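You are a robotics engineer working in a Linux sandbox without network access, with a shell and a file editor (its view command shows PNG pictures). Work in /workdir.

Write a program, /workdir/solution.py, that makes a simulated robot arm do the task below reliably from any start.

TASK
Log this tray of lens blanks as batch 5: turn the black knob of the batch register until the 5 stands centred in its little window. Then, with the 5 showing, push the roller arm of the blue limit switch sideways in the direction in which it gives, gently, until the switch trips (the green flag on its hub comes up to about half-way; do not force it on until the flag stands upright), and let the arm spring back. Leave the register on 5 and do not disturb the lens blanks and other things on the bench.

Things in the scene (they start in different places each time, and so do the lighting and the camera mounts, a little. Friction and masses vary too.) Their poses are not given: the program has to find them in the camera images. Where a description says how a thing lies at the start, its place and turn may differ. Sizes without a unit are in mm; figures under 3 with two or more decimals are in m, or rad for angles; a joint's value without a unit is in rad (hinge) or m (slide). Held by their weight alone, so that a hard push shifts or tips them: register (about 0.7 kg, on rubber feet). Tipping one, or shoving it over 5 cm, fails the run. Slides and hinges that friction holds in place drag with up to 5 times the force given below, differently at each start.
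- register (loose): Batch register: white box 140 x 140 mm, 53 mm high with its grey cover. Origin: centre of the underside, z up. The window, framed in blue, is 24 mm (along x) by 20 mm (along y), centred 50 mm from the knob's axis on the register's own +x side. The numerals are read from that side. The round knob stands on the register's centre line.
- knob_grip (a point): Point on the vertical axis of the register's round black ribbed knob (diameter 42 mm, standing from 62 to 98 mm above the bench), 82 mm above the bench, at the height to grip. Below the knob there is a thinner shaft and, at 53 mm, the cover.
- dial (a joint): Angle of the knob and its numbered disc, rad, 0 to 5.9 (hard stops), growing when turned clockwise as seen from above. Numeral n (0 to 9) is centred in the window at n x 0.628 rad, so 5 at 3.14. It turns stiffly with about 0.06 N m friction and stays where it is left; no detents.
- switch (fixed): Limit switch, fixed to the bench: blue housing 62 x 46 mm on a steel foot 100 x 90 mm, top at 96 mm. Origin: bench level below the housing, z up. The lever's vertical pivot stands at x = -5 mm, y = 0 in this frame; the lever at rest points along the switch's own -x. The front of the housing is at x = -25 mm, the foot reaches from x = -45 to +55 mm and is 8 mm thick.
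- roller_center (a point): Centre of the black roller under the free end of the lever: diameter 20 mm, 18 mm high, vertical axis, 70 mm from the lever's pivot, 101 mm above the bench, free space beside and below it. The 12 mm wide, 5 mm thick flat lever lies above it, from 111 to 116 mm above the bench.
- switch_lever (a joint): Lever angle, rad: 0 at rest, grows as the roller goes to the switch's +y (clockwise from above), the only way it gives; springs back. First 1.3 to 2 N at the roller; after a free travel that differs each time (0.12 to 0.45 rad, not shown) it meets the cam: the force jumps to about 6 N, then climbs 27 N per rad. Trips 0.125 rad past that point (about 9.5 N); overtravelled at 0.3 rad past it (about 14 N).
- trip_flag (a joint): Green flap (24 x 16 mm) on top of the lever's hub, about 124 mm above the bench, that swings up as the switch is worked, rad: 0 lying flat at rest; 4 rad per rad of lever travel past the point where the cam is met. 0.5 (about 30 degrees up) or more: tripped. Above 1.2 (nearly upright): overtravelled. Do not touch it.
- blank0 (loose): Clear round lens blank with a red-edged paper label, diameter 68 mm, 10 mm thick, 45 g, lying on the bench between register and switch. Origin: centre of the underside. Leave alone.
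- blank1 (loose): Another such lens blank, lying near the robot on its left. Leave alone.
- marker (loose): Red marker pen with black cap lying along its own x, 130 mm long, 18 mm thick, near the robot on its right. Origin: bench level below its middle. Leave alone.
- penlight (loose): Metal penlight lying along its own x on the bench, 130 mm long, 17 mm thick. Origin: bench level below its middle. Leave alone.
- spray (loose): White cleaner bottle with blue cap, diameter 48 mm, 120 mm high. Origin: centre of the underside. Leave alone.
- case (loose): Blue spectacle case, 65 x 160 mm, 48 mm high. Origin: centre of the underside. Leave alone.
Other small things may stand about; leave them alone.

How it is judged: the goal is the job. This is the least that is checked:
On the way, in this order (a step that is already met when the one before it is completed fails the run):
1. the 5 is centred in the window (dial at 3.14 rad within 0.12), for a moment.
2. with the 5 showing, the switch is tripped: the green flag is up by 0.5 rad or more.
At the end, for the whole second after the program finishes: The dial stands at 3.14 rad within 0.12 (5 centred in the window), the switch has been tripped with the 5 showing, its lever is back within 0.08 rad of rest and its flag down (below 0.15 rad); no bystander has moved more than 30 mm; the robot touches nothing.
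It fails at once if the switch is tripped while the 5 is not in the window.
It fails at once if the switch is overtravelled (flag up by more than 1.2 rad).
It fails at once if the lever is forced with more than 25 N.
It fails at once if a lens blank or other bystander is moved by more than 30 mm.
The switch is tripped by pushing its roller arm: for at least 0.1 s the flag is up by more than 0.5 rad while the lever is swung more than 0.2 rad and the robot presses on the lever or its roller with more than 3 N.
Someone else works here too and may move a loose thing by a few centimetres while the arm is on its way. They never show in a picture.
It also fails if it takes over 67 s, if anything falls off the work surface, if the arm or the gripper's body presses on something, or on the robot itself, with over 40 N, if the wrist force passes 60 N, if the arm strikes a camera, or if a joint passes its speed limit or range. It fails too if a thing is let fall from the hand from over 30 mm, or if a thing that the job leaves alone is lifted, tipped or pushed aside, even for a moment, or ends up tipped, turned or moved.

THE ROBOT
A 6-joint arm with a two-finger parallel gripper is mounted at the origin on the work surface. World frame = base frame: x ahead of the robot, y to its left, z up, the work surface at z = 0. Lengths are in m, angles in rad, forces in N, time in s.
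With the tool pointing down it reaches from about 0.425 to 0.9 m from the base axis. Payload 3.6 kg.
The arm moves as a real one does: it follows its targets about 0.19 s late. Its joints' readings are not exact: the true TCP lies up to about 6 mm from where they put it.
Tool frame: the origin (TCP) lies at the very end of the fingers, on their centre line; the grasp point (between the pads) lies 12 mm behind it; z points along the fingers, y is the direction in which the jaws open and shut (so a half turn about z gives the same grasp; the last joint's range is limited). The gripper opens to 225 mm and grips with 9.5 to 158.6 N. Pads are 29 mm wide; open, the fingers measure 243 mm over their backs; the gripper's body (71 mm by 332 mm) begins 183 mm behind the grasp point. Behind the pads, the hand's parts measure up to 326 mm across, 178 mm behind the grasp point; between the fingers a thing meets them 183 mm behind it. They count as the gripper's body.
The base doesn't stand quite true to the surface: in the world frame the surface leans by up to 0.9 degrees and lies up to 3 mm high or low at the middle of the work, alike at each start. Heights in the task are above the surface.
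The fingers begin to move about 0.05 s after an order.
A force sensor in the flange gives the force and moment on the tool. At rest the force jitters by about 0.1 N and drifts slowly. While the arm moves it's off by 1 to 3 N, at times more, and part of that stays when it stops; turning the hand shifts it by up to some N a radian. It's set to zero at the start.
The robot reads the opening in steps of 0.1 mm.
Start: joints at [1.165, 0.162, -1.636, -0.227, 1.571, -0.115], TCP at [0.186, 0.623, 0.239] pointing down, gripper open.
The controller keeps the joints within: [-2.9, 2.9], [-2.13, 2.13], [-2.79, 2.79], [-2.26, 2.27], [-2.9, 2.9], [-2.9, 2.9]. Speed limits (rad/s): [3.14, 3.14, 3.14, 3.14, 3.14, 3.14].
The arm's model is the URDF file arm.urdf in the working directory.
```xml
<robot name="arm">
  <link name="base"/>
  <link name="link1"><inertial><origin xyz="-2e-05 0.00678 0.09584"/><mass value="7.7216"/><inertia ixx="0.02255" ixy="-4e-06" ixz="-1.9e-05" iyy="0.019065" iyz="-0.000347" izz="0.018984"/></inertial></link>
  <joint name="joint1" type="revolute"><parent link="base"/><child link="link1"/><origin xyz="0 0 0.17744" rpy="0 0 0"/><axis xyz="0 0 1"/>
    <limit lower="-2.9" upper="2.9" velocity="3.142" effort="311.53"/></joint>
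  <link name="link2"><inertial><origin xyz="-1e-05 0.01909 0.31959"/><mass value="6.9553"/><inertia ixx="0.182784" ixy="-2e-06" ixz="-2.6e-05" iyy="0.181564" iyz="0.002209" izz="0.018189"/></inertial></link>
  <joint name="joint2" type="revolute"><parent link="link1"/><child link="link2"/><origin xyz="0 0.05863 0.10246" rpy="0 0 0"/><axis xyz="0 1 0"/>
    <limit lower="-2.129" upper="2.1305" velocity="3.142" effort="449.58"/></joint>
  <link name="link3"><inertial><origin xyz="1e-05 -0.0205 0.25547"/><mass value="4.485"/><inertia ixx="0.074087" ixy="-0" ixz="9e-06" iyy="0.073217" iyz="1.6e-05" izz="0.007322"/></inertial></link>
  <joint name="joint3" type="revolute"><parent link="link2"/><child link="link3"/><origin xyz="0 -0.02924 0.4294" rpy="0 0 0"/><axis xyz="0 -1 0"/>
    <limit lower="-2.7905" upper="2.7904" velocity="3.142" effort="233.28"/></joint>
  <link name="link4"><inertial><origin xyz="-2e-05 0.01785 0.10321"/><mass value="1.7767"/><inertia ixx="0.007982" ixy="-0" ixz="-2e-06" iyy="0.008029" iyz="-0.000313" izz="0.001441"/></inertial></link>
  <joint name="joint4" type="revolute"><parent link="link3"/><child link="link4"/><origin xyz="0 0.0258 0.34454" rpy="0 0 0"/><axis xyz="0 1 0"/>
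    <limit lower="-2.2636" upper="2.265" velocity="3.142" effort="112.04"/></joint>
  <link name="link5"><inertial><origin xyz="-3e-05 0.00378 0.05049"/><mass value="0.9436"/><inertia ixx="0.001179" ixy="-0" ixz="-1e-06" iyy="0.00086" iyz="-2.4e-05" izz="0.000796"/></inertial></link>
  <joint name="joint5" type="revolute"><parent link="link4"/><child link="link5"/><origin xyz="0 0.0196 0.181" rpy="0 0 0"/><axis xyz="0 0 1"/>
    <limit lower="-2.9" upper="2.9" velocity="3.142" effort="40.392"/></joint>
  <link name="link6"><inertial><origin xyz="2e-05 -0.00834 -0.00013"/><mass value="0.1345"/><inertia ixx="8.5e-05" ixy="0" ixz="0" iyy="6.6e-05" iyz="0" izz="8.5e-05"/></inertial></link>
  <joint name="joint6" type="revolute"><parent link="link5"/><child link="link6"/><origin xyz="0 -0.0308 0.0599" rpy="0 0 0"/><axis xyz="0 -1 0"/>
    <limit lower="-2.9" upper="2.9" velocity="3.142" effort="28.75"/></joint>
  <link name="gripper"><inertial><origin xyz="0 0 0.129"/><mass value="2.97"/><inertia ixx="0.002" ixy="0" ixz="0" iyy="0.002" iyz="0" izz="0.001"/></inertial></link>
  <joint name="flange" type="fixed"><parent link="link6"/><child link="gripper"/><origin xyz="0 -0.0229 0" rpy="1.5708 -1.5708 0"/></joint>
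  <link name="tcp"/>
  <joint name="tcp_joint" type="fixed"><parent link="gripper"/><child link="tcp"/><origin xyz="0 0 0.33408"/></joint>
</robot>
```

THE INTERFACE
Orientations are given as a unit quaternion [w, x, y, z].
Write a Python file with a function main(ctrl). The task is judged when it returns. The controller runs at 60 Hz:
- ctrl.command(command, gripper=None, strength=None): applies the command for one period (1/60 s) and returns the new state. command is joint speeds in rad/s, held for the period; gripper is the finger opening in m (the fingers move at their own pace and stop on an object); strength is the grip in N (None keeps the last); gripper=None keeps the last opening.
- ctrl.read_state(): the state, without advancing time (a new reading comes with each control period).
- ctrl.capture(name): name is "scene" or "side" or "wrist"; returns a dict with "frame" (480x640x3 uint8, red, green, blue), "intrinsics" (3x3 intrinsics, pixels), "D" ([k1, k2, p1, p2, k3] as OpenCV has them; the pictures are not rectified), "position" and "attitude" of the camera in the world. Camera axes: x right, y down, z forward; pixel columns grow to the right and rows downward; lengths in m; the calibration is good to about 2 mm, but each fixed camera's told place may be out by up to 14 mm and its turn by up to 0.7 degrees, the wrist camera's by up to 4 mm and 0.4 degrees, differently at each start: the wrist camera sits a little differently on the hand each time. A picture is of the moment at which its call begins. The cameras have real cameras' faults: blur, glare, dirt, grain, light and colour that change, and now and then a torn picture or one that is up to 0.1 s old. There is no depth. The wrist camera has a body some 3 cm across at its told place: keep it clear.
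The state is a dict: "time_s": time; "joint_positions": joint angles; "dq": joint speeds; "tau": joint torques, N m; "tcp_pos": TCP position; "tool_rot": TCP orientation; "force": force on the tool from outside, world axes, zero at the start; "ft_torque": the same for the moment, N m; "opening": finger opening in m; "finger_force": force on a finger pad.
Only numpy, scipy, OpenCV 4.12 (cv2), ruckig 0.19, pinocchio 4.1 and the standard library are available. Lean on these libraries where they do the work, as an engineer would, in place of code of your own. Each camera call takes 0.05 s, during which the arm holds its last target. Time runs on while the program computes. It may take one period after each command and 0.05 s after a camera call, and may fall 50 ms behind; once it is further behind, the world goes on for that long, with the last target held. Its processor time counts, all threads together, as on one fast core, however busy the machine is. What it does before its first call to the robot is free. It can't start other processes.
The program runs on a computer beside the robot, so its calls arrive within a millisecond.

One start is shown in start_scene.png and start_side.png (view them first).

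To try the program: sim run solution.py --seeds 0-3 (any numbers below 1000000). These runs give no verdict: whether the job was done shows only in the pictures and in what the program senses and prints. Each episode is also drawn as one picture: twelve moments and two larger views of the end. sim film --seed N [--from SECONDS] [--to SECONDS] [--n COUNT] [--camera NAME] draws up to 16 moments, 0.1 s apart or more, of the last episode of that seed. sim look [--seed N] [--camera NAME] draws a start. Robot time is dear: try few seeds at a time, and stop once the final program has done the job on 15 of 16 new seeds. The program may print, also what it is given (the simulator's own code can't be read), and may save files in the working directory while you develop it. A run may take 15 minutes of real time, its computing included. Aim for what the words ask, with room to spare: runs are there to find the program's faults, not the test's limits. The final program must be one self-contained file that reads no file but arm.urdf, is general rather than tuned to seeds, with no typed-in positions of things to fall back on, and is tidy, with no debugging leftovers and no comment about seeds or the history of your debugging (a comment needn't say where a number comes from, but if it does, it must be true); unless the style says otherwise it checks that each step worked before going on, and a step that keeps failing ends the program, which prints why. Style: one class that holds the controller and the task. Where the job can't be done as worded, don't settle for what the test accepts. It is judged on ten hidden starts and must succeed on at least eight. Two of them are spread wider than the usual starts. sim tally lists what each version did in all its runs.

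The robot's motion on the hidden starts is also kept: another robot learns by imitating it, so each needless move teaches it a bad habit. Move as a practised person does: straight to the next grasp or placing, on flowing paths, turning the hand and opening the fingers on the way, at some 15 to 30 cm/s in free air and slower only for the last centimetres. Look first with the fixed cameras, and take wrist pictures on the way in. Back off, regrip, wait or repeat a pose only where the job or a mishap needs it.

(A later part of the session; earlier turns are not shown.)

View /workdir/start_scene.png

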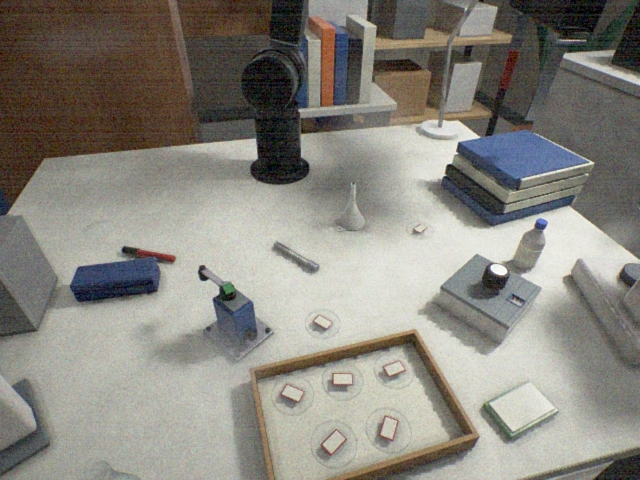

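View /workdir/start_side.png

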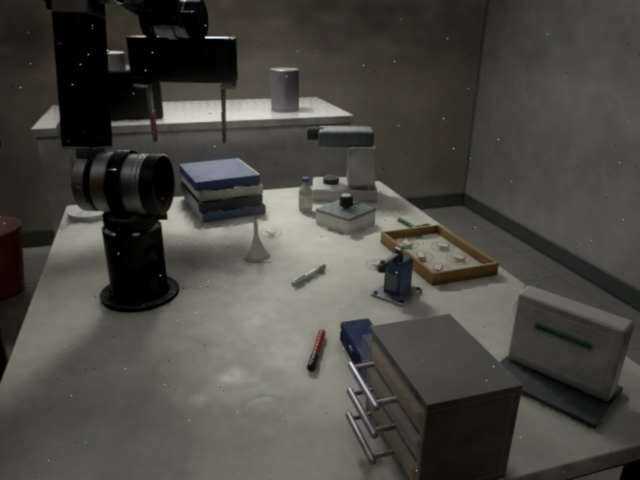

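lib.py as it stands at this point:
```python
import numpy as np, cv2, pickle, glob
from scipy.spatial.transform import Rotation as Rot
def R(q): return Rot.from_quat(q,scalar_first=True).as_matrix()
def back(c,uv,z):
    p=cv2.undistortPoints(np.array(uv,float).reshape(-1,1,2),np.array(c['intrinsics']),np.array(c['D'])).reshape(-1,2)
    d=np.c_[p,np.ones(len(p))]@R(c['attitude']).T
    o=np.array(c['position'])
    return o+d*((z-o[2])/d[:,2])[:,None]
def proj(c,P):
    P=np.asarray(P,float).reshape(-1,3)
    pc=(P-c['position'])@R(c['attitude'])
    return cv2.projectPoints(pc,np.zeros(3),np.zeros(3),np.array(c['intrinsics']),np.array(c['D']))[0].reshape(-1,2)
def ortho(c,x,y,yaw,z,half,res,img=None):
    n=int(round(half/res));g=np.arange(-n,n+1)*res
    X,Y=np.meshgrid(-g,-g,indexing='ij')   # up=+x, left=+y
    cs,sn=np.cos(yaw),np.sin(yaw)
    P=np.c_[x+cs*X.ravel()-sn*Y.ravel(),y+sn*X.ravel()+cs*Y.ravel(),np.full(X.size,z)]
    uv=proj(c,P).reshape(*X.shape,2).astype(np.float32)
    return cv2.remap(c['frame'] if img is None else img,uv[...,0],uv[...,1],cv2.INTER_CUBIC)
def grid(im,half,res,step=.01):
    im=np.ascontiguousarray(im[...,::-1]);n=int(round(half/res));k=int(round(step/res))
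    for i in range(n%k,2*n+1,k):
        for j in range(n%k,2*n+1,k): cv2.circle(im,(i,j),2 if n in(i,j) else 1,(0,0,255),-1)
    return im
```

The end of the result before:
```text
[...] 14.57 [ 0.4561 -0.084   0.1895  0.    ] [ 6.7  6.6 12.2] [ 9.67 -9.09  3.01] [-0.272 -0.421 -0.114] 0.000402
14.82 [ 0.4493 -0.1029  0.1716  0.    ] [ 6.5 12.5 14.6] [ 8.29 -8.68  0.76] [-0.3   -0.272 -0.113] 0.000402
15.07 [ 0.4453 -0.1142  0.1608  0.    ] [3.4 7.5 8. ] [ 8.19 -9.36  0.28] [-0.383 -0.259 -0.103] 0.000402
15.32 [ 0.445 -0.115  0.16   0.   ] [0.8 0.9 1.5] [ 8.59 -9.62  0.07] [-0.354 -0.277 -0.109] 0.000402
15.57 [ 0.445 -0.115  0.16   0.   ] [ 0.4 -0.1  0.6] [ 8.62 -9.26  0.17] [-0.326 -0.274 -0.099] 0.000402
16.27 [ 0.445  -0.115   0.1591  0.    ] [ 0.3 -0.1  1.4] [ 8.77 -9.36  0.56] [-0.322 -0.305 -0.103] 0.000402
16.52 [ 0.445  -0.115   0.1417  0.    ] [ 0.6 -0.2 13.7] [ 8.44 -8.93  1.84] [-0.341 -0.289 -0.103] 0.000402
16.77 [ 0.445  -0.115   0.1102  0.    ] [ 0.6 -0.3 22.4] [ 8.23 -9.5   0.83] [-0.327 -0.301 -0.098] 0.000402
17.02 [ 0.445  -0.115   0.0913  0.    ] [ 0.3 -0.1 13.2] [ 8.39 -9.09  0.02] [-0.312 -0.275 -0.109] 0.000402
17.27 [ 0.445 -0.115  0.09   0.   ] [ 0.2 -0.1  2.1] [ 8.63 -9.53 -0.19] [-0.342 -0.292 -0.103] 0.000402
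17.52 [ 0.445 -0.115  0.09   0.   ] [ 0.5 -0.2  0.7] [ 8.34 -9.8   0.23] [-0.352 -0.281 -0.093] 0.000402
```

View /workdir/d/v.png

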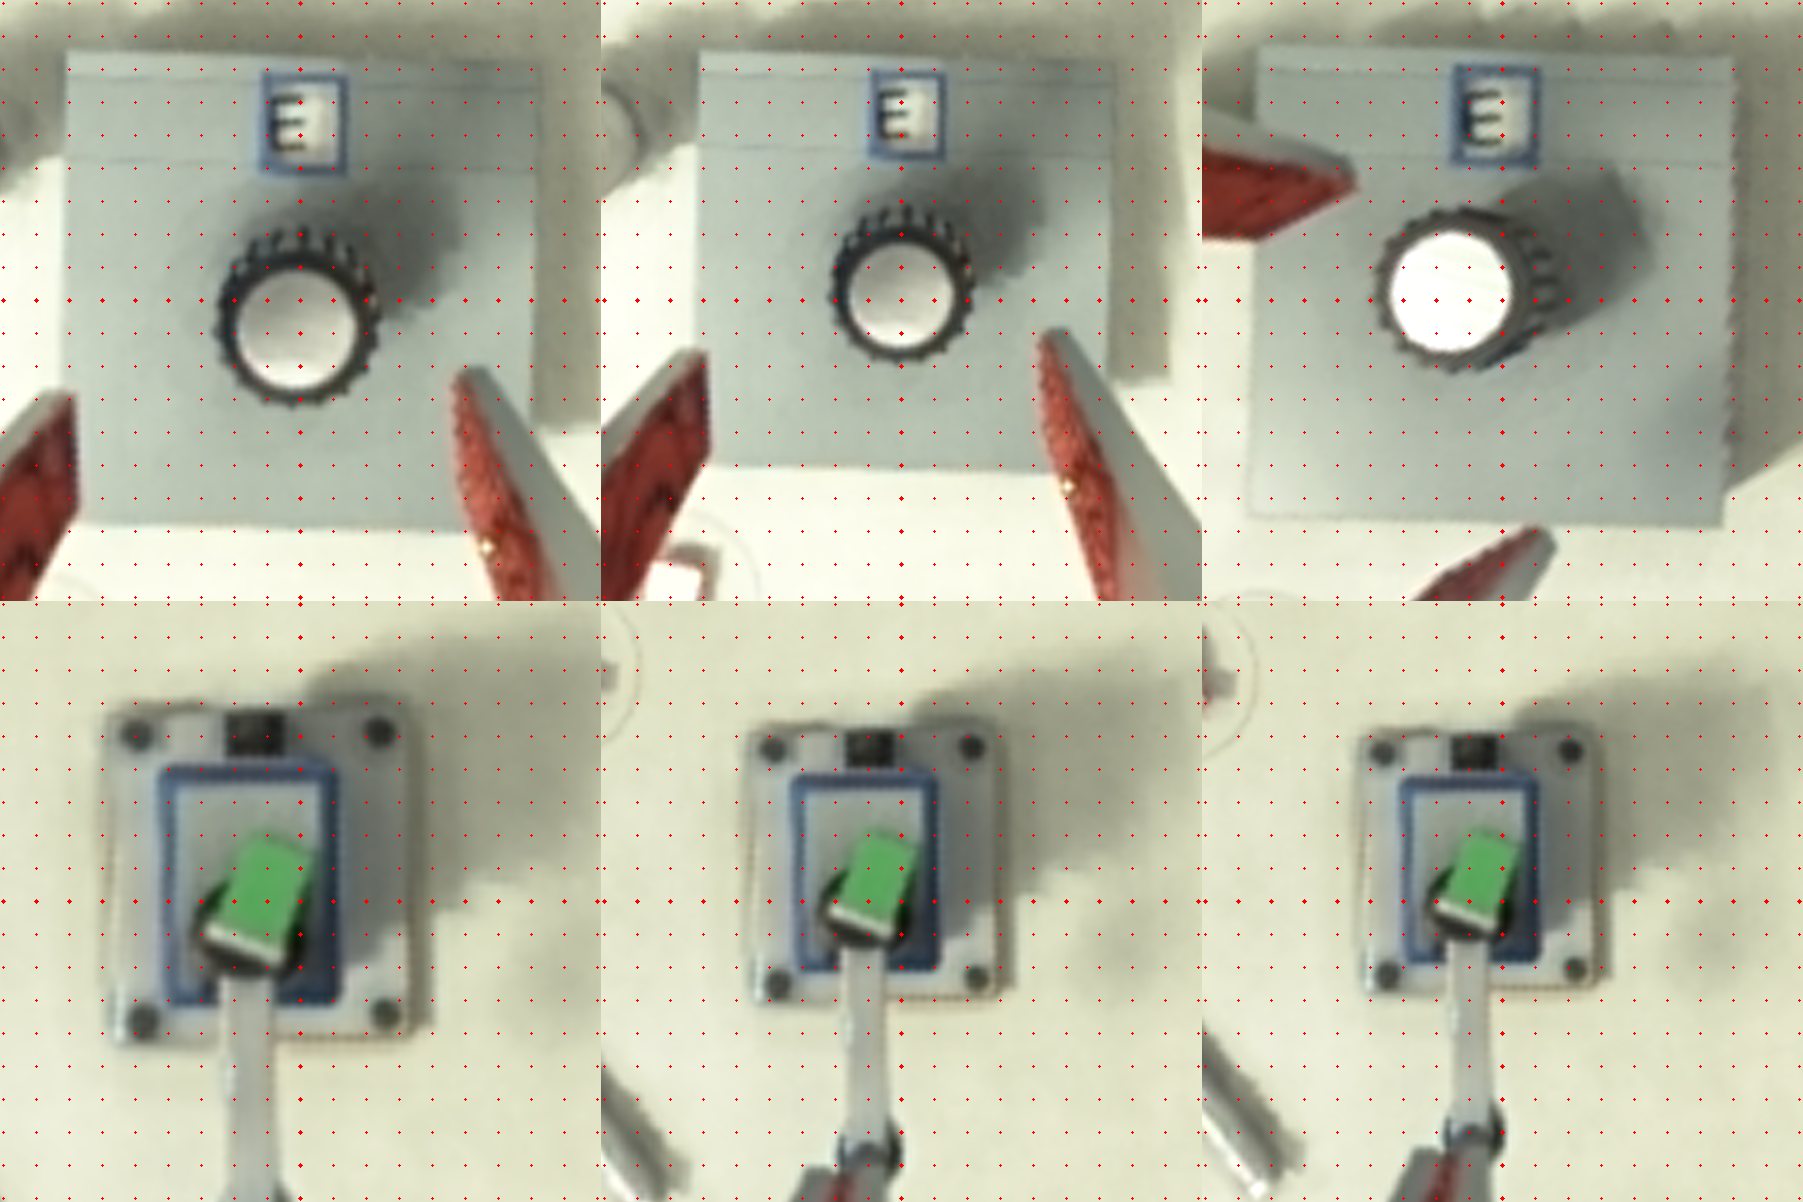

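```bash
cd /workdir; mkdir -p d/look; for s in $(seq 20 31); do f=$(sim look --seed $s --camera wrist | awk '{print $2}'); mv $f d/look/w$s.png; done
python3 - <<'E'
from lib import *
log,pics=pickle.load(open('d/ex1.pkl','rb'))
F=np.array([s['force'] for _,_,s in log]);Rs=np.array([R(s['tool_rot']) for _,_,s in log]);t=np.array([s['time_s'] for _,_,s in log])
A=(Rs-Rs[0])[:,:2,:2].reshape(-1,2);b=np.linalg.lstsq(A,F[:,:2].ravel(),rcond=None)[0];res=F[:,:2]-(A@b).reshape(-1,2);print(b,res.std(0),np.abs(res).max(0))
print(np.round(res[::30].T,1))
q=np.array([q for _,q,_ in log]);qm=np.array([s['joint_positions'] for _,_,s in log]);dq=np.array([s['dq'] for _,_,s in log])
print(np.round(dq[40:130,0],2))
ims=[cv2.resize(cv2.imread(f'd/look/w{s}.png')[235:330,145:465],None,fx=2,fy=2,interpolation=cv2.INTER_CUBIC) for s in range(20,32)]
top=np.vstack([np.hstack(ims[i*3:i*3+3]) for i in range(4)])
# pad corners projected
out=[]
for tag in ['start','r12']:
    l=[p for p in pics if p['tag']==tag and p['name']=='wrist'];c=l[-1];im=np.mean([p['frame'] for p in l],0).astype(np.uint8)[...,::-1]
    s=c['state'];k=6;im=cv2.resize(im[235:330,145:465],None,fx=k,fy=k,interpolation=cv2.INTER_CUBIC)
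    for sg in(-1,1):
        for z in(0,-.05,-.1):
            for x in(-.0145,.0145):
                u=proj(c,s['tcp_pos']+R(s['tool_rot'])@[x,sg*s['opening']/2,z])[0]
                cv2.circle(im,(int((u[0]-145+.5)*k),int((u[1]-235+.5)*k)),3,(0,255,0),-1)
    out.append(im)
cv2.imwrite('d/v.png',np.vstack([top]+out))
E
```

View /workdir/d/v.png

```text
[10.49086966 -1.05349261] [0.61027289 0.7937773 ] [3.03159042 3.54298562]
[[-0.2 -0.9  1.4 -1.4  2.2  0.2 -0.4  0.   0.  -0.  -0.2 -0.3 -0.1  0.1
  -0.8 -0.2 -0.4 -0.4  1.6 -1.3 -0.1 -0.2 -1.  -0.4  0.3 -0.5 -0.2  0.1
   0.3 -0.3  0.1]
 [-0.1  1.4 -1.1  1.1 -0.3 -0.5  0.4  0.6 -0.1 -0.1 -0.3  0.5  0.2 -0.
   0.4 -0.1 -0.3 -0.5 -0.1  0.3 -0.6  1.5  0.1 -1.1 -0.1  0.7  0.6 -0.3
  -0.1 -0.2 -0.2]]
[-0.2  -0.19 -0.18 -0.18 -0.19 -0.2  -0.21 -0.22 -0.24 -0.25 -0.27 -0.28
 -0.3  -0.31 -0.32 -0.34 -0.35 -0.36 -0.37 -0.39 -0.38 -0.36 -0.35 -0.34
 -0.35 -0.36 -0.37 -0.39 -0.41 -0.42 -0.44 -0.45 -0.47 -0.48 -0.5  -0.51
 -0.52 -0.53 -0.54 -0.55 -0.52 -0.48 -0.46 -0.45 -0.45 -0.46 -0.47 -0.48
 -0.49 -0.5  -0.51 -0.53 -0.53 -0.54 -0.55 -0.55 -0.55 -0.56 -0.56 -0.56
 -0.5  -0.46 -0.43 -0.42 -0.41 -0.41 -0.41 -0.41 -0.41 -0.42 -0.42 -0.42
 -0.42 -0.41 -0.41 -0.41 -0.4  -0.39 -0.39 -0.38 -0.31 -0.29 -0.27 -0.25
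 -0.24 -0.24 -0.23 -0.22 -0.22 -0.21]
```

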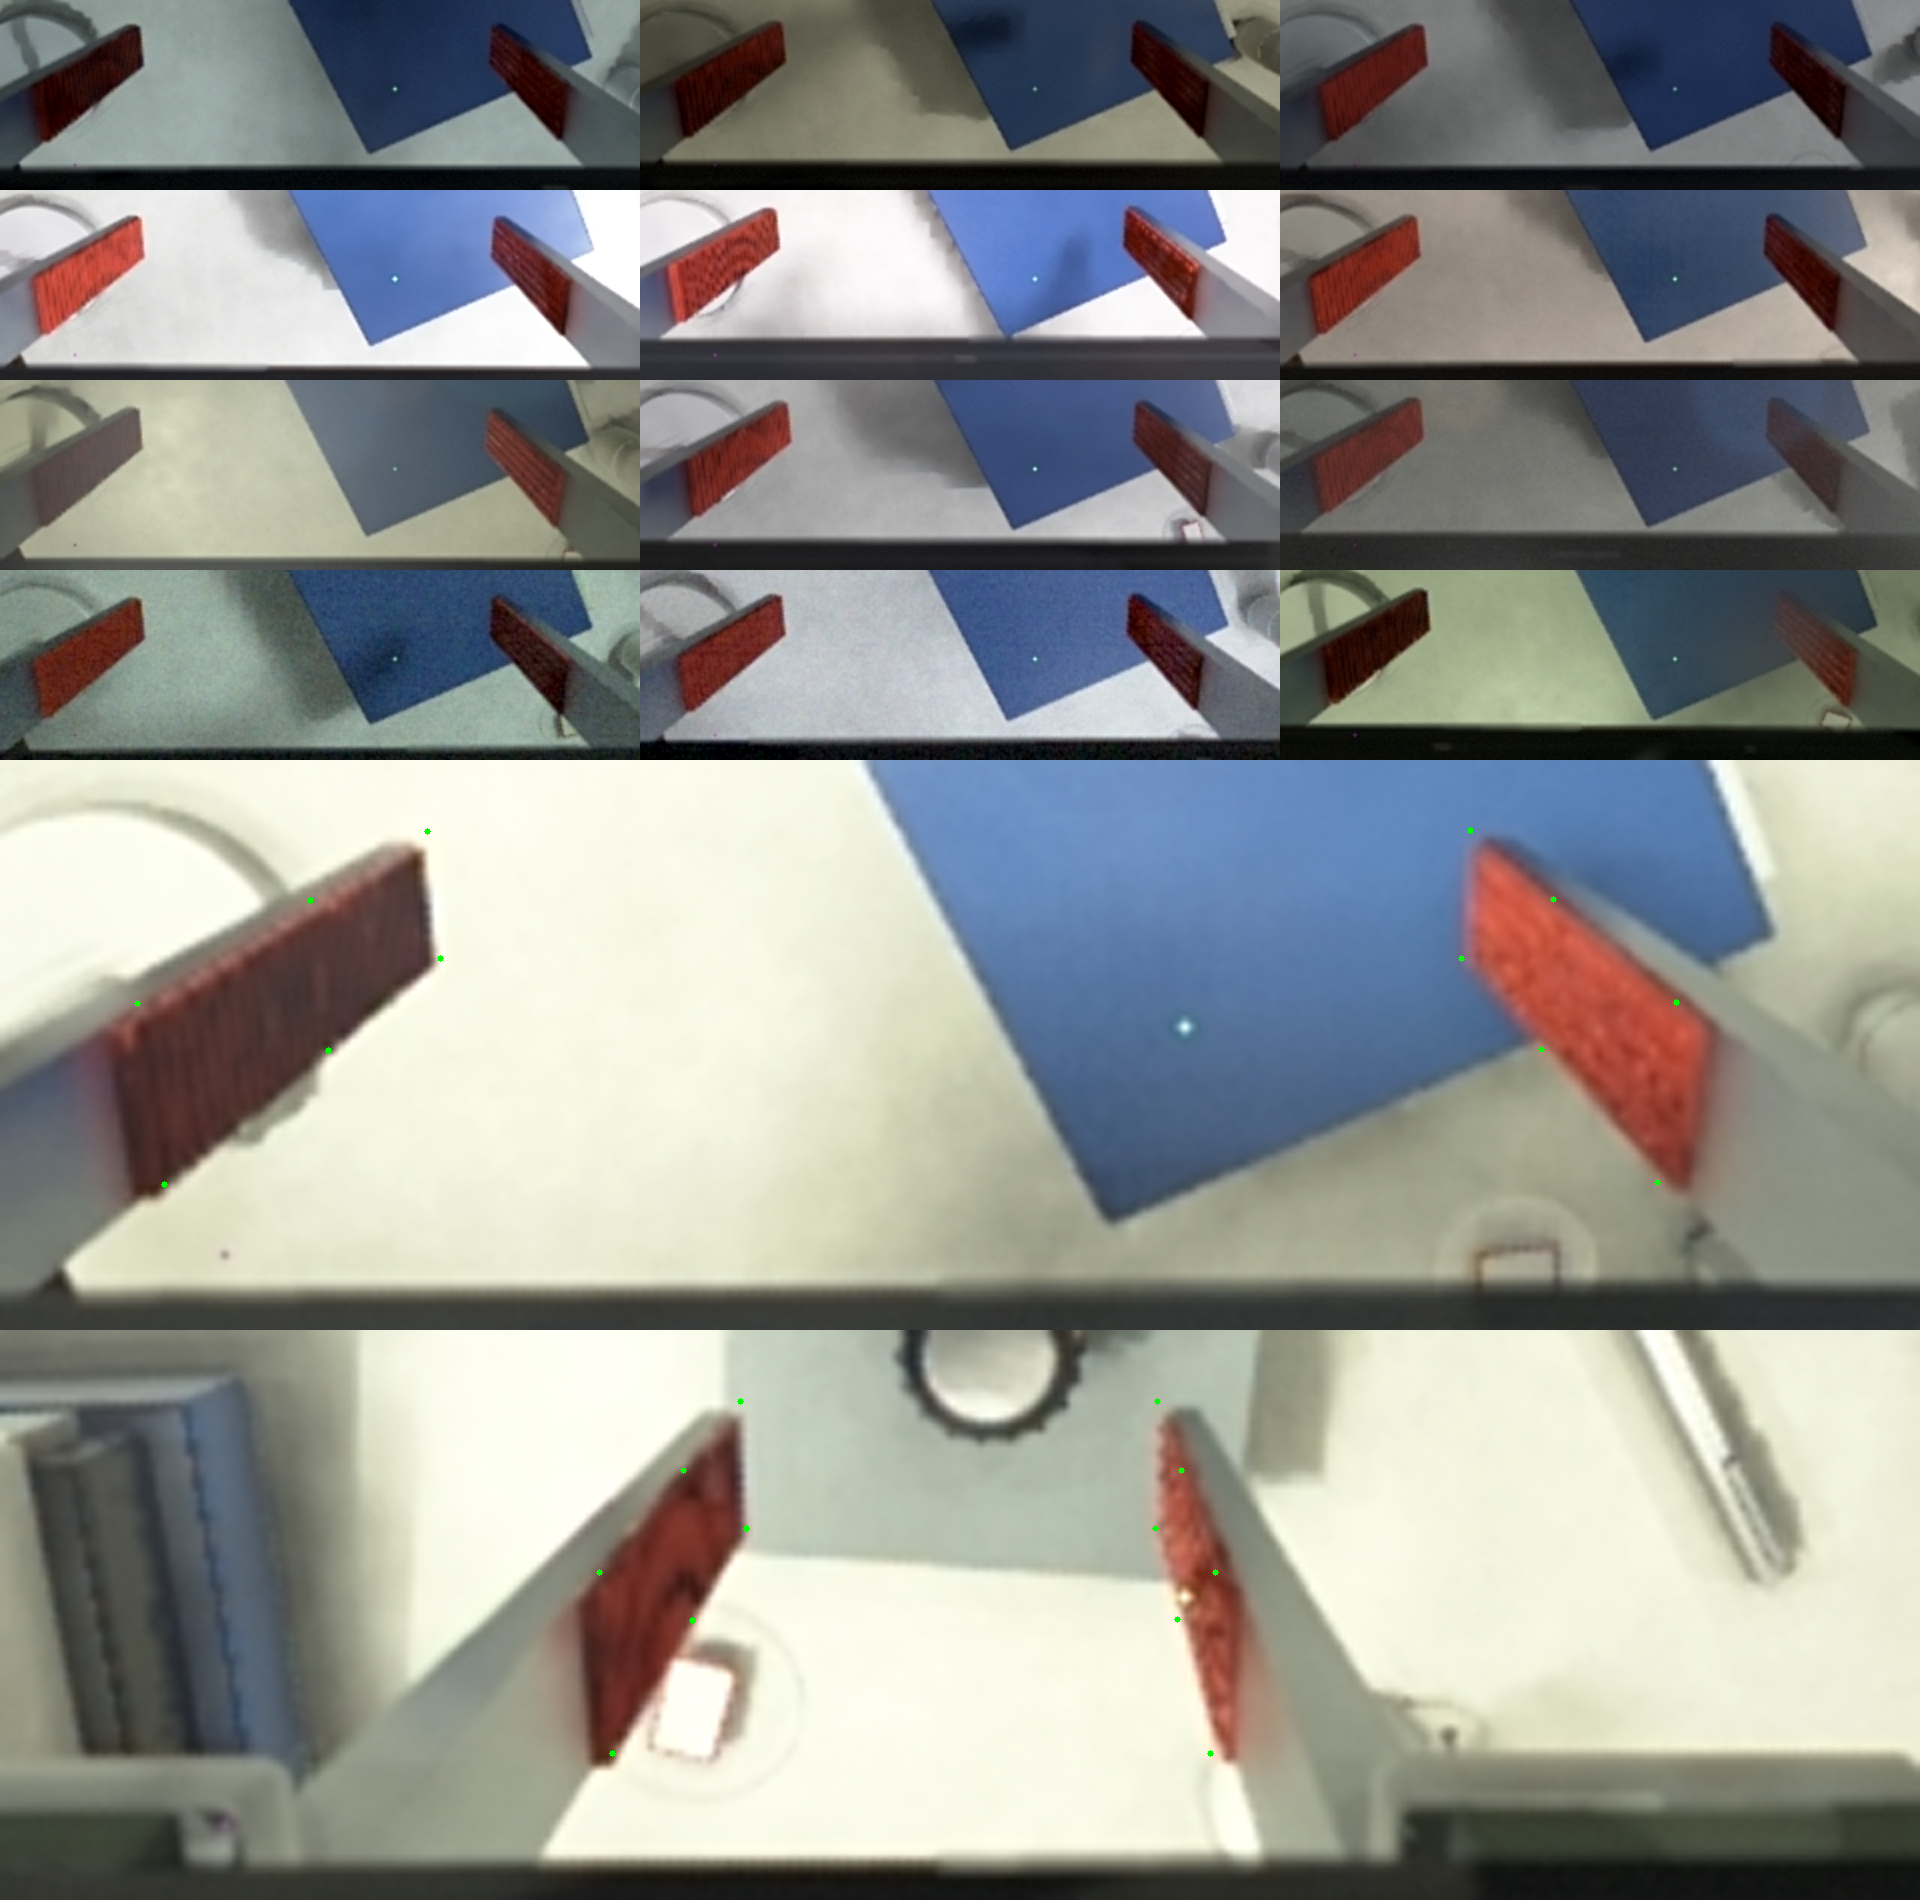

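```bash
cd /workdir; (for s in $(seq 20 79); do f=$(sim look --seed $s --camera scene | awk '{print $2}'); mv $f d/look/s$s.png; done) 
cat > vis.py <<'E'
import itertools

import cv2
import numpy as np
from scipy.spatial.transform import Rotation

# Geometry of the things, m and rad.
COVER_Z, COVER_HALF = 0.053, 0.0705
KNOB_RADIUS, KNOB_BOTTOM, KNOB_TOP, CAP_RADIUS = 0.021, 0.062, 0.098, 0.016
WINDOW_X, WINDOW_HALF, FRAME_WIDTH = 0.050, (0.012, 0.010), 0.003
LEVER_LENGTH, ROLLER_RADIUS, FLAG_Z = 0.070, 0.010, 0.124
PAD_HALF_WIDTH, PAD_LENGTH, PAD_THICKNESS = 0.0145, 0.104, 0.002

# Picture channels: darkness and three colour tints.
DARK, BLUE, GREEN, RED = range(4)
CHANNEL_MIX = np.float32([[-.33, -.34, -.33], [-1, 0, 1], [-.5, 1, -.5], [1, -.7, -.3]])


def rotation(quaternion):
    return Rotation.from_quat(quaternion, scalar_first=True).as_matrix()


def place(points, poses):
    """World points of body points (n, 3) for each pose (x, y, z, yaw)."""
    poses = np.asarray(poses, np.float32)[..., None, :]
    x, y, z = np.asarray(points, np.float32).T
    c, s = np.cos(poses[..., 3]), np.sin(poses[..., 3])
    return np.stack([poses[..., 0] + c * x - s * y, poses[..., 1] + s * x + c * y,
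                     poses[..., 2] + z], axis=-1)


def lattice(*axes):
    return np.stack(np.meshgrid(*axes, indexing="ij"), axis=-1).reshape(-1, len(axes))


# An outline is an array of edge samples: point (3), tangent (3), inward direction (3), the
# channel that is higher inside, weight, and 1 if the contrast may have either sign.
def edge(a, b, inward, channel, count, weight=1.0, either=False):
    a, b = np.array(a, float), np.array(b, float)
    tangent = (b - a) / np.linalg.norm(b - a)
    return np.array([[*(a + (b - a) * (i + .5) / count), *tangent, *inward, channel, weight, either]
                     for i in range(count)])


def rectangle(x, half, z, channel, count, weight=1.0, either=False, hole=False):
    corners = np.array([[x + i * half[0], j * half[1], z] for i, j in ((1, -1), (1, 1), (-1, 1), (-1, -1))])
    inward = np.array([[-1, 0, 0], [0, -1, 0], [1, 0, 0], [0, 1, 0]]) * (-1 if hole else 1)
    return np.vstack([edge(corners[i], corners[(i + 1) % 4], inward[i], channel, count, weight, either)
                      for i in range(4)])


def circle(x, y, radius, z, channel, count, weight=1.0, hole=False):
    angles = np.arange(count) * 2 * np.pi / count
    side = 1 if hole else -1
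    return np.array([[x + radius * c, y + radius * s, z, -s, c, 0, side * c, side * s, 0, channel, weight, 0]
                     for c, s in zip(np.cos(angles), np.sin(angles))])


REGISTER = np.vstack([
    rectangle(0, (COVER_HALF, COVER_HALF), COVER_Z, DARK, 14, either=True),
    rectangle(WINDOW_X, np.add(WINDOW_HALF, FRAME_WIDTH), COVER_Z, BLUE, 6, 1.5),
    rectangle(WINDOW_X, WINDOW_HALF, COVER_Z, BLUE, 5, 1.5, hole=True),
    circle(0, 0, KNOB_RADIUS, KNOB_TOP - 0.002, DARK, 20),
    circle(0, 0, KNOB_RADIUS, KNOB_BOTTOM, DARK, 12, 0.5),
    circle(0, 0, CAP_RADIUS, KNOB_TOP, DARK, 20, hole=True)])

# The switch is drawn about its lever's pivot.
SWITCH_BODY = np.vstack([
    rectangle(0.011, (0.030, 0.0225), 0.094, BLUE, 8),
    rectangle(0.011, (0.026, 0.018), 0.096, BLUE, 6, hole=True),
    rectangle(0.011, (0.031, 0.023), 0.008, BLUE, 5, 0.5),
    rectangle(0.010, (0.050, 0.045), 0.008, DARK, 7, 0.7, either=True),
    *[circle(0.010 + x, y, 0.005, 0.010, DARK, 6, 0.7) for x in (-0.041, 0.041) for y in (-0.036, 0.036)]])
SWITCH_LEVER = np.vstack([
    *[edge((-0.022, y, 0.115), (-0.062, y, 0.115), (0, -np.sign(y), 0), DARK, 8, either=True)
      for y in (-0.006, 0.006)],
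    circle(-LEVER_LENGTH, 0, ROLLER_RADIUS, 0.105, DARK, 14, 1.5),
    circle(-LEVER_LENGTH, 0, 0.006, 0.119, DARK, 8),
    circle(0, 0, 0.014, 0.112, DARK, 10)])
SWITCH = np.vstack([SWITCH_BODY, SWITCH_LEVER])


def pad_outline(opening):
    """The red finger pads, in the tool frame."""
    edges, w = [], PAD_HALF_WIDTH
    for side in (-1, 1):
        face, back = side * opening / 2, side * (opening / 2 + PAD_THICKNESS)
        for channel, weight in ((RED, 1.0), (DARK, 0.4)):
            edges += [edge((-w, face, 0), (w, face, 0), (0, 0, -1), channel, 10, weight),
                      edge((-w, face, 0), (-w, face, -0.8 * PAD_LENGTH), (1, 0, 0), channel, 12, weight)]
        edges.append(edge((w, back, 0), (w, back, -0.8 * PAD_LENGTH), (-1, 0, 0), RED, 12))
    return np.vstack(edges)


class View:
    """One undistorted picture with its camera, to which outlines are fitted."""

    def __init__(self, shot, frame=None):
        frame = shot["frame"] if frame is None else frame
        self.matrix = np.array(shot["intrinsics"], float)
        self.origin = np.array(shot["position"], float)
        self.axes = rotation(shot["attitude"])
        if np.any(shot["D"]):
            frame = cv2.undistort(frame, self.matrix, np.array(shot["D"], float))
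        floor = 4 + 0.12 * np.percentile(frame[::8, ::8], 85)
        self.channels = cv2.transform(cv2.LUT(frame, np.log(np.arange(256) + floor).astype(np.float32)), CHANNEL_MIX)
        self.sheet = cv2.GaussianBlur(np.vstack(cv2.split(self.channels)), (5, 5), 0.7)

    def project(self, points):
        rays = (points - self.origin.astype(np.float32)) @ (self.axes @ self.matrix.T).astype(np.float32)
        return rays[..., :2] / np.maximum(rays[..., 2:], 1e-3)

    def sample(self, points, channel):
        pixels = self.project(points).astype(np.float32)
        return cv2.remap(self.channels, pixels, None, cv2.INTER_LINEAR, borderMode=cv2.BORDER_REPLICATE)[..., channel]

    def score(self, outline, pose, offsets, reach):
        """Mean edge contrast, from -1 to 1, of the outline at each offset from the pose."""
        point = outline[:, :3]
        at, along, inside = (self.project(place(point + 1e-3 * d, pose)) for d in (0, outline[:, 3:6], outline[:, 6:9]))
        normal = (along - at)[:, ::-1] * np.float32([1, -1])
        normal *= (reach * np.sign(np.sum(normal * (inside - at), axis=1)) / (np.hypot(*normal.T) + 1e-9))[:, None]
        pixels = self.project(place(point, pose + offsets))
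        height = len(self.channels)
        pixels[..., 1] = np.clip(pixels[..., 1], 3, height - 4) + (height * outline[:, 9]).astype(np.float32)
        step = cv2.remap(self.sheet, pixels + normal, None, cv2.INTER_LINEAR) \
            - cv2.remap(self.sheet, pixels - normal, None, cv2.INTER_LINEAR)
        size = np.abs(step)
        contrast = np.where(outline[:, 11] > 0, size, step) / (size + 0.2)
        return contrast @ (outline[:, 10] / outline[:, 10].sum())

    def search(self, outline, pose, offsets, reach):
        scores = self.score(outline, pose, offsets, reach)
        return pose + offsets[np.argmax(scores)], scores.max()

    def refine(self, outline, pose, steps, rounds=9):
        """Pattern search about the pose; a step of zero holds that coordinate."""
        offsets = lattice(*[(0, -s, s) if s else (0,) for s in steps])
        for _ in range(rounds):
            pose, score = self.search(outline, pose, offsets, 1.0)
            offsets = offsets * 0.7
        return pose, score

    def blobs(self, channel, z, radius, count):
        """The places within reach, at height z, where a channel most stands out."""
        pitch = 0.004
        xs, ys = np.arange(0, 0.95, pitch), np.arange(-0.9, 0.9, pitch)
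        points = lattice(xs, ys, [z]).reshape(len(xs), len(ys), 3)
        plan = self.sample(points, channel)
        salience = cv2.GaussianBlur(plan, (0, 0), 0.7 * radius / pitch) - cv2.GaussianBlur(plan, (0, 0), 2 * radius / pitch)
        distance = np.hypot(points[..., 0], points[..., 1])
        peaks = (salience == cv2.dilate(salience, np.ones((11, 11)))) & (distance > 0.36) & (distance < 0.95)
        return points[peaks][np.argsort(-salience[peaks])[:count], :2]

    def find(self, outline, places, spread):
        """The best pose, with any heading, near any of the places."""
        shifts = np.arange(-spread, spread + 1e-6, 0.004)
        offsets = lattice(shifts, shifts, [0], [-0.1, 0, 0.1])
        rough = [self.search(outline[::2], np.array([*xy, 0, yaw]), offsets, 1.5)
                 for xy in places for yaw in np.arange(-np.pi, np.pi, 0.3)]
        rough.sort(key=lambda fit: -fit[1])
        return max((self.refine(outline, pose, (0.002, 0.002, 0, 0.04), 6) for pose, _ in rough[:10]),
                   key=lambda fit: fit[1])
E
cat > t1.py <<'E'
from vis import *
import pickle,glob,time,sys
cv2.setNumThreads(1)
c0,c1=[pickle.load(open(f,'rb'))['scene'][0] for f in sorted(glob.glob('d/cap*'))[:2]]
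c=dict(c0);c['position']=(c0['position']+c1['position'])/2;c['attitude']=(c0['attitude']+c1['attitude'])/2
def draw(v,fr,ol,p,k=3,h=55):
    uv=v.project(place(ol[:,:3],p));m=np.round(uv.mean(0)).astype(int)
    im=cv2.resize(cv2.getRectSubPix(fr,(2*h+1,2*h+1),(float(m[0]),float(m[1]))),None,fx=k,fy=k,interpolation=cv2.INTER_CUBIC)
    for u in uv: cv2.circle(im,tuple(int(a) for a in np.round((u-m+h+.5)*k-.5)),0,(0,0,255),-1)
    return im
if __name__=='__main__':
  ims=[]
  for s in range(20,80):
    fr=cv2.imread(f'd/look/s{s}.png');t=time.time();v=View(c,fr[...,::-1].copy())
    kb=v.blobs(DARK,.08,.021,6);gb=v.blobs(GREEN,FLAG_Z,.01,3)
    r,sr=v.find(REGISTER,kb,.012);w,sw=v.find(SWITCH,gb,.016)
    print(s,np.round(r,3),'%.2f'%sr,np.argmin(np.hypot(*(kb-r[:2]).T)),np.round(w,3),'%.2f'%sw,np.argmin(np.hypot(*(gb-w[:2]).T)),'%.2f'%(time.time()-t))
    fr=cv2.undistort(fr,v.matrix,np.array(c['D']))
    ims.append(np.hstack([draw(v,fr,REGISTER,r,2,48),draw(v,fr,SWITCH,w,2,48)]))
  cv2.imwrite('d/v.png',np.vstack([np.hstack(ims[i*5:i*5+5]) for i in range(12)]))
E
OMP_NUM_THREADS=1 python3 t1.py
```

View /workdir/d/v.png

```text
20 [ 0.538 -0.356  0.    -2.876] 0.20 3 [0.631 0.143 0.    0.409] 0.27 0 0.52
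21 [0.426 0.251 0.    0.25 ] 0.22 1 [ 0.656 -0.204  0.    -0.254] 0.29 0 0.45
22 [ 0.557 -0.254  0.     0.17 ] 0.27 0 [0.526 0.235 0.    0.66 ] 0.29 0 0.40
23 [ 0.68   0.187  0.    -0.765] 0.34 0 [ 0.581 -0.196  0.    -0.502] 0.31 0 0.42
24 [ 0.501 -0.1    0.     0.37 ] 0.33 0 [ 0.497  0.155  0.    -0.786] 0.31 0 0.66
25 [0.454 0.064 0.    0.018] 0.25 1 [ 0.481 -0.299  0.     0.105] 0.27 0 0.40
26 [0.584 0.152 0.    0.06 ] 0.31 0 [ 0.607 -0.207  0.    -0.462] 0.23 0 0.42
27 [ 0.527 -0.243  0.    -0.767] 0.30 1 [ 0.685  0.283  0.    -0.169] 0.25 0 0.49
28 [0.621 0.359 0.    0.177] 0.28 1 [ 0.656 -0.127  0.     0.59 ] 0.29 0 0.43
29 [ 0.546  0.203  0.    -0.482] 0.24 0 [ 0.484 -0.305  0.    -0.751] 0.18 0 0.42
30 [0.543 0.097 0.    0.063] 0.31 0 [ 0.59  -0.18   0.    -0.676] 0.28 0 0.59
31 [ 0.492 -0.259  0.    -3.063] 0.22 0 [ 0.555  0.109  0.    -0.303] 0.30 0 0.64
32 [ 0.559 -0.038  0.     0.031] 0.37 0 [0.598 0.19  0.    0.492] 0.27 0 0.46
33 [ 0.658 -0.282  0.    -0.092] 0.25 0 [0.614 0.214 0.    0.008] 0.24 0 0.41
34 [0.457 0.239 0.    0.224] 0.25 1 [ 0.532 -0.264  0.     0.629] 0.23 0 0.61
35 [ 0.512  0.327  0.    -0.224] 0.26 1 [ 0.552 -0.239  0.    -0.614] 0.21 0 0.63
36 [ 0.539  0.176  0.    -0.002] 0.30 1 [ 0.593 -0.161  0.     0.293] 0.35 0 0.50
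37 [ 0.569 -0.16   0.     0.301] 0.28 0 [0.524 0.289 0.    2.733] 0.21 0 0.51
38 [ 0.616  0.09   0.    -0.336] 0.32 0 [ 0.506 -0.31   0.    -0.414] 0.20 0 0.66
39 [ 0.516 -0.065  0.     0.241] 0.30 1 [ 0.526  0.241  0.    -0.331] 0.27 0 0.57
40 [ 0.594 -0.237  0.    -0.892] 0.31 0 [ 0.567  0.202  0.    -0.539] 0.25 0 0.50
41 [0.616 0.311 0.    0.732] 0.31 0 [ 0.619 -0.209  0.     0.182] 0.40 0 0.65
42 [0.483 0.095 0.    0.183] 0.26 1 [ 0.47  -0.104  0.     0.034] 0.34 0 0.49
43 [0.716 0.573 0.    2.099] 0.11 5 [ 0.61  -0.157  0.     0.084] 0.31 0 0.50
44 [ 0.529  0.217  0.    -1.248] 0.23 0 [ 0.519 -0.105  0.    -0.217] 0.30 0 0.65
45 [0.504 0.236 0.    0.84 ] 0.24 0 [ 0.622 -0.09   0.     0.383] 0.25 0 0.59
46 [ 0.542  0.192  0.    -0.172] 0.32 0 [ 0.582 -0.264  0.     0.183] 0.35 0 0.57
47 [ 0.485  0.303  0.    -0.15 ] 0.26 0 [ 0.527 -0.128  0.     0.44 ] 0.25 0 0.59
48 [0.494 0.197 0.    0.491] 0.29 0 [ 0.463 -0.169  0.    -0.077] 0.30 0 0.57
49 [0.471 0.333 0.    0.05 ] 0.28 0 [ 0.576 -0.151  0.     0.514] 0.27 0 0.58
50 [0.706 0.165 0.    0.1  ] 0.36 0 [ 0.535 -0.112  0.     0.046] 0.35 0 0.57
51 [ 0.492 -0.146  0.     0.125] 0.29 1 [0.488 0.205 0.    0.039] 0.29 0 0.57
52 [ 0.578 -0.171  0.    -0.512] 0.26 0 [ 0.579  0.177  0.    -0.865] 0.28 0 0.56
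53 [ 0.597 -0.164  0.     0.584] 0.33 0 [0.519 0.287 0.    0.588] 0.30 0 0.56
54 [ 0.501 -0.135  0.     0.597] 0.22 0 [ 0.433  0.169  0.    -0.333] 0.24 0 0.42
55 [ 0.542 -0.239  0.    -0.359] 0.28 0 [0.533 0.158 0.    0.407] 0.25 1 0.44
56 [ 0.435 -0.287  0.     2.912] 0.09 5 [ 0.522 -0.227  0.    -0.262] 0.18 0 0.50
57 [ 0.631  0.259  0.    -0.053] 0.24 0 [ 0.464 -0.268  0.     0.101] 0.31 0 0.46
58 [ 0.662 -0.15   0.     0.045] 0.20 0 [0.466 0.38  0.    0.246] 0.30 0 0.43
59 [ 0.457 -0.285  0.    -0.448] 0.28 0 [0.592 0.297 0.    0.511] 0.31 0 0.42
60 [ 0.634 -0.233  0.     0.357] 0.26 0 [ 0.54   0.027  0.    -0.082] 0.30 0 0.43
61 [ 0.515 -0.083  0.     0.62 ] 0.31 0 [0.498 0.358 0.    0.308] 0.27 0 0.42
62 [ 0.502 -0.229  0.    -0.724] 0.26 2 [0.598 0.314 0.    0.316] 0.31 0 0.45
63 [ 0.541 -0.302  0.    -0.489] 0.33 0 [0.486 0.277 0.    0.146] 0.30 0 0.42
64 [ 0.539 -0.256  0.    -0.418] 0.29 1 [0.569 0.177 0.    0.258] 0.24 1 0.42
65 [ 0.494 -0.25   0.    -0.109] 0.27 0 [ 0.398  0.26   0.    -0.26 ] 0.26 0 0.42
66 [ 0.598 -0.276  0.    -0.334] 0.32 0 [0.498 0.131 0.    0.046] 0.26 0 0.55
67 [ 0.582 -0.127  0.     0.171] 0.29 1 [ 0.514  0.146  0.    -0.442] 0.24 0 0.56
68 [0.592 0.322 0.    0.03 ] 0.30 0 [ 0.553 -0.272  0.    -0.119] 0.24 0 0.47
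69 [0.508 0.173 0.    0.512] 0.27 1 [ 0.551 -0.184  0.     0.09 ] 0.31 0 0.51
70 [0.587 0.294 0.    0.756] 0.29 0 [ 0.526 -0.243  0.    -0.831] 0.28 0 0.47
71 [ 0.584  0.15   0.    -0.439] 0.33 0 [ 0.646 -0.238  0.     0.076] 0.34 0 0.42
72 [ 0.525 -0.219  0.    -0.285] 0.34 1 [ 0.66   0.215  0.    -0.707] 0.31 0 0.56
73 [ 0.539 -0.127  0.     0.239] 0.32 1 [ 0.513  0.143  0.    -0.342] 0.21 0 0.59
74 [ 0.48  -0.082  0.    -0.053] 0.30 0 [0.574 0.288 0.    0.72 ] 0.33 0 0.58
75 [ 0.523  0.056  0.    -0.218] 0.27 1 [ 0.522 -0.168  0.     0.806] 0.24 0 0.58
76 [0.585 0.304 0.    0.29 ] 0.29 0 [ 0.561 -0.15   0.     0.907] 0.25 0 0.58
77 [ 0.554 -0.116  0.     0.235] 0.29 0 [ 0.486  0.199  0.    -0.695] 0.24 0 0.58
78 [ 0.477 -0.216  0.     0.046] 0.26 0 [ 0.649  0.194  0.    -0.262] 0.30 0 0.56
79 [ 0.644 -0.251  0.    -0.686] 0.35 1 [ 0.591  0.162  0.    -0.391] 0.33 0 0.55
```

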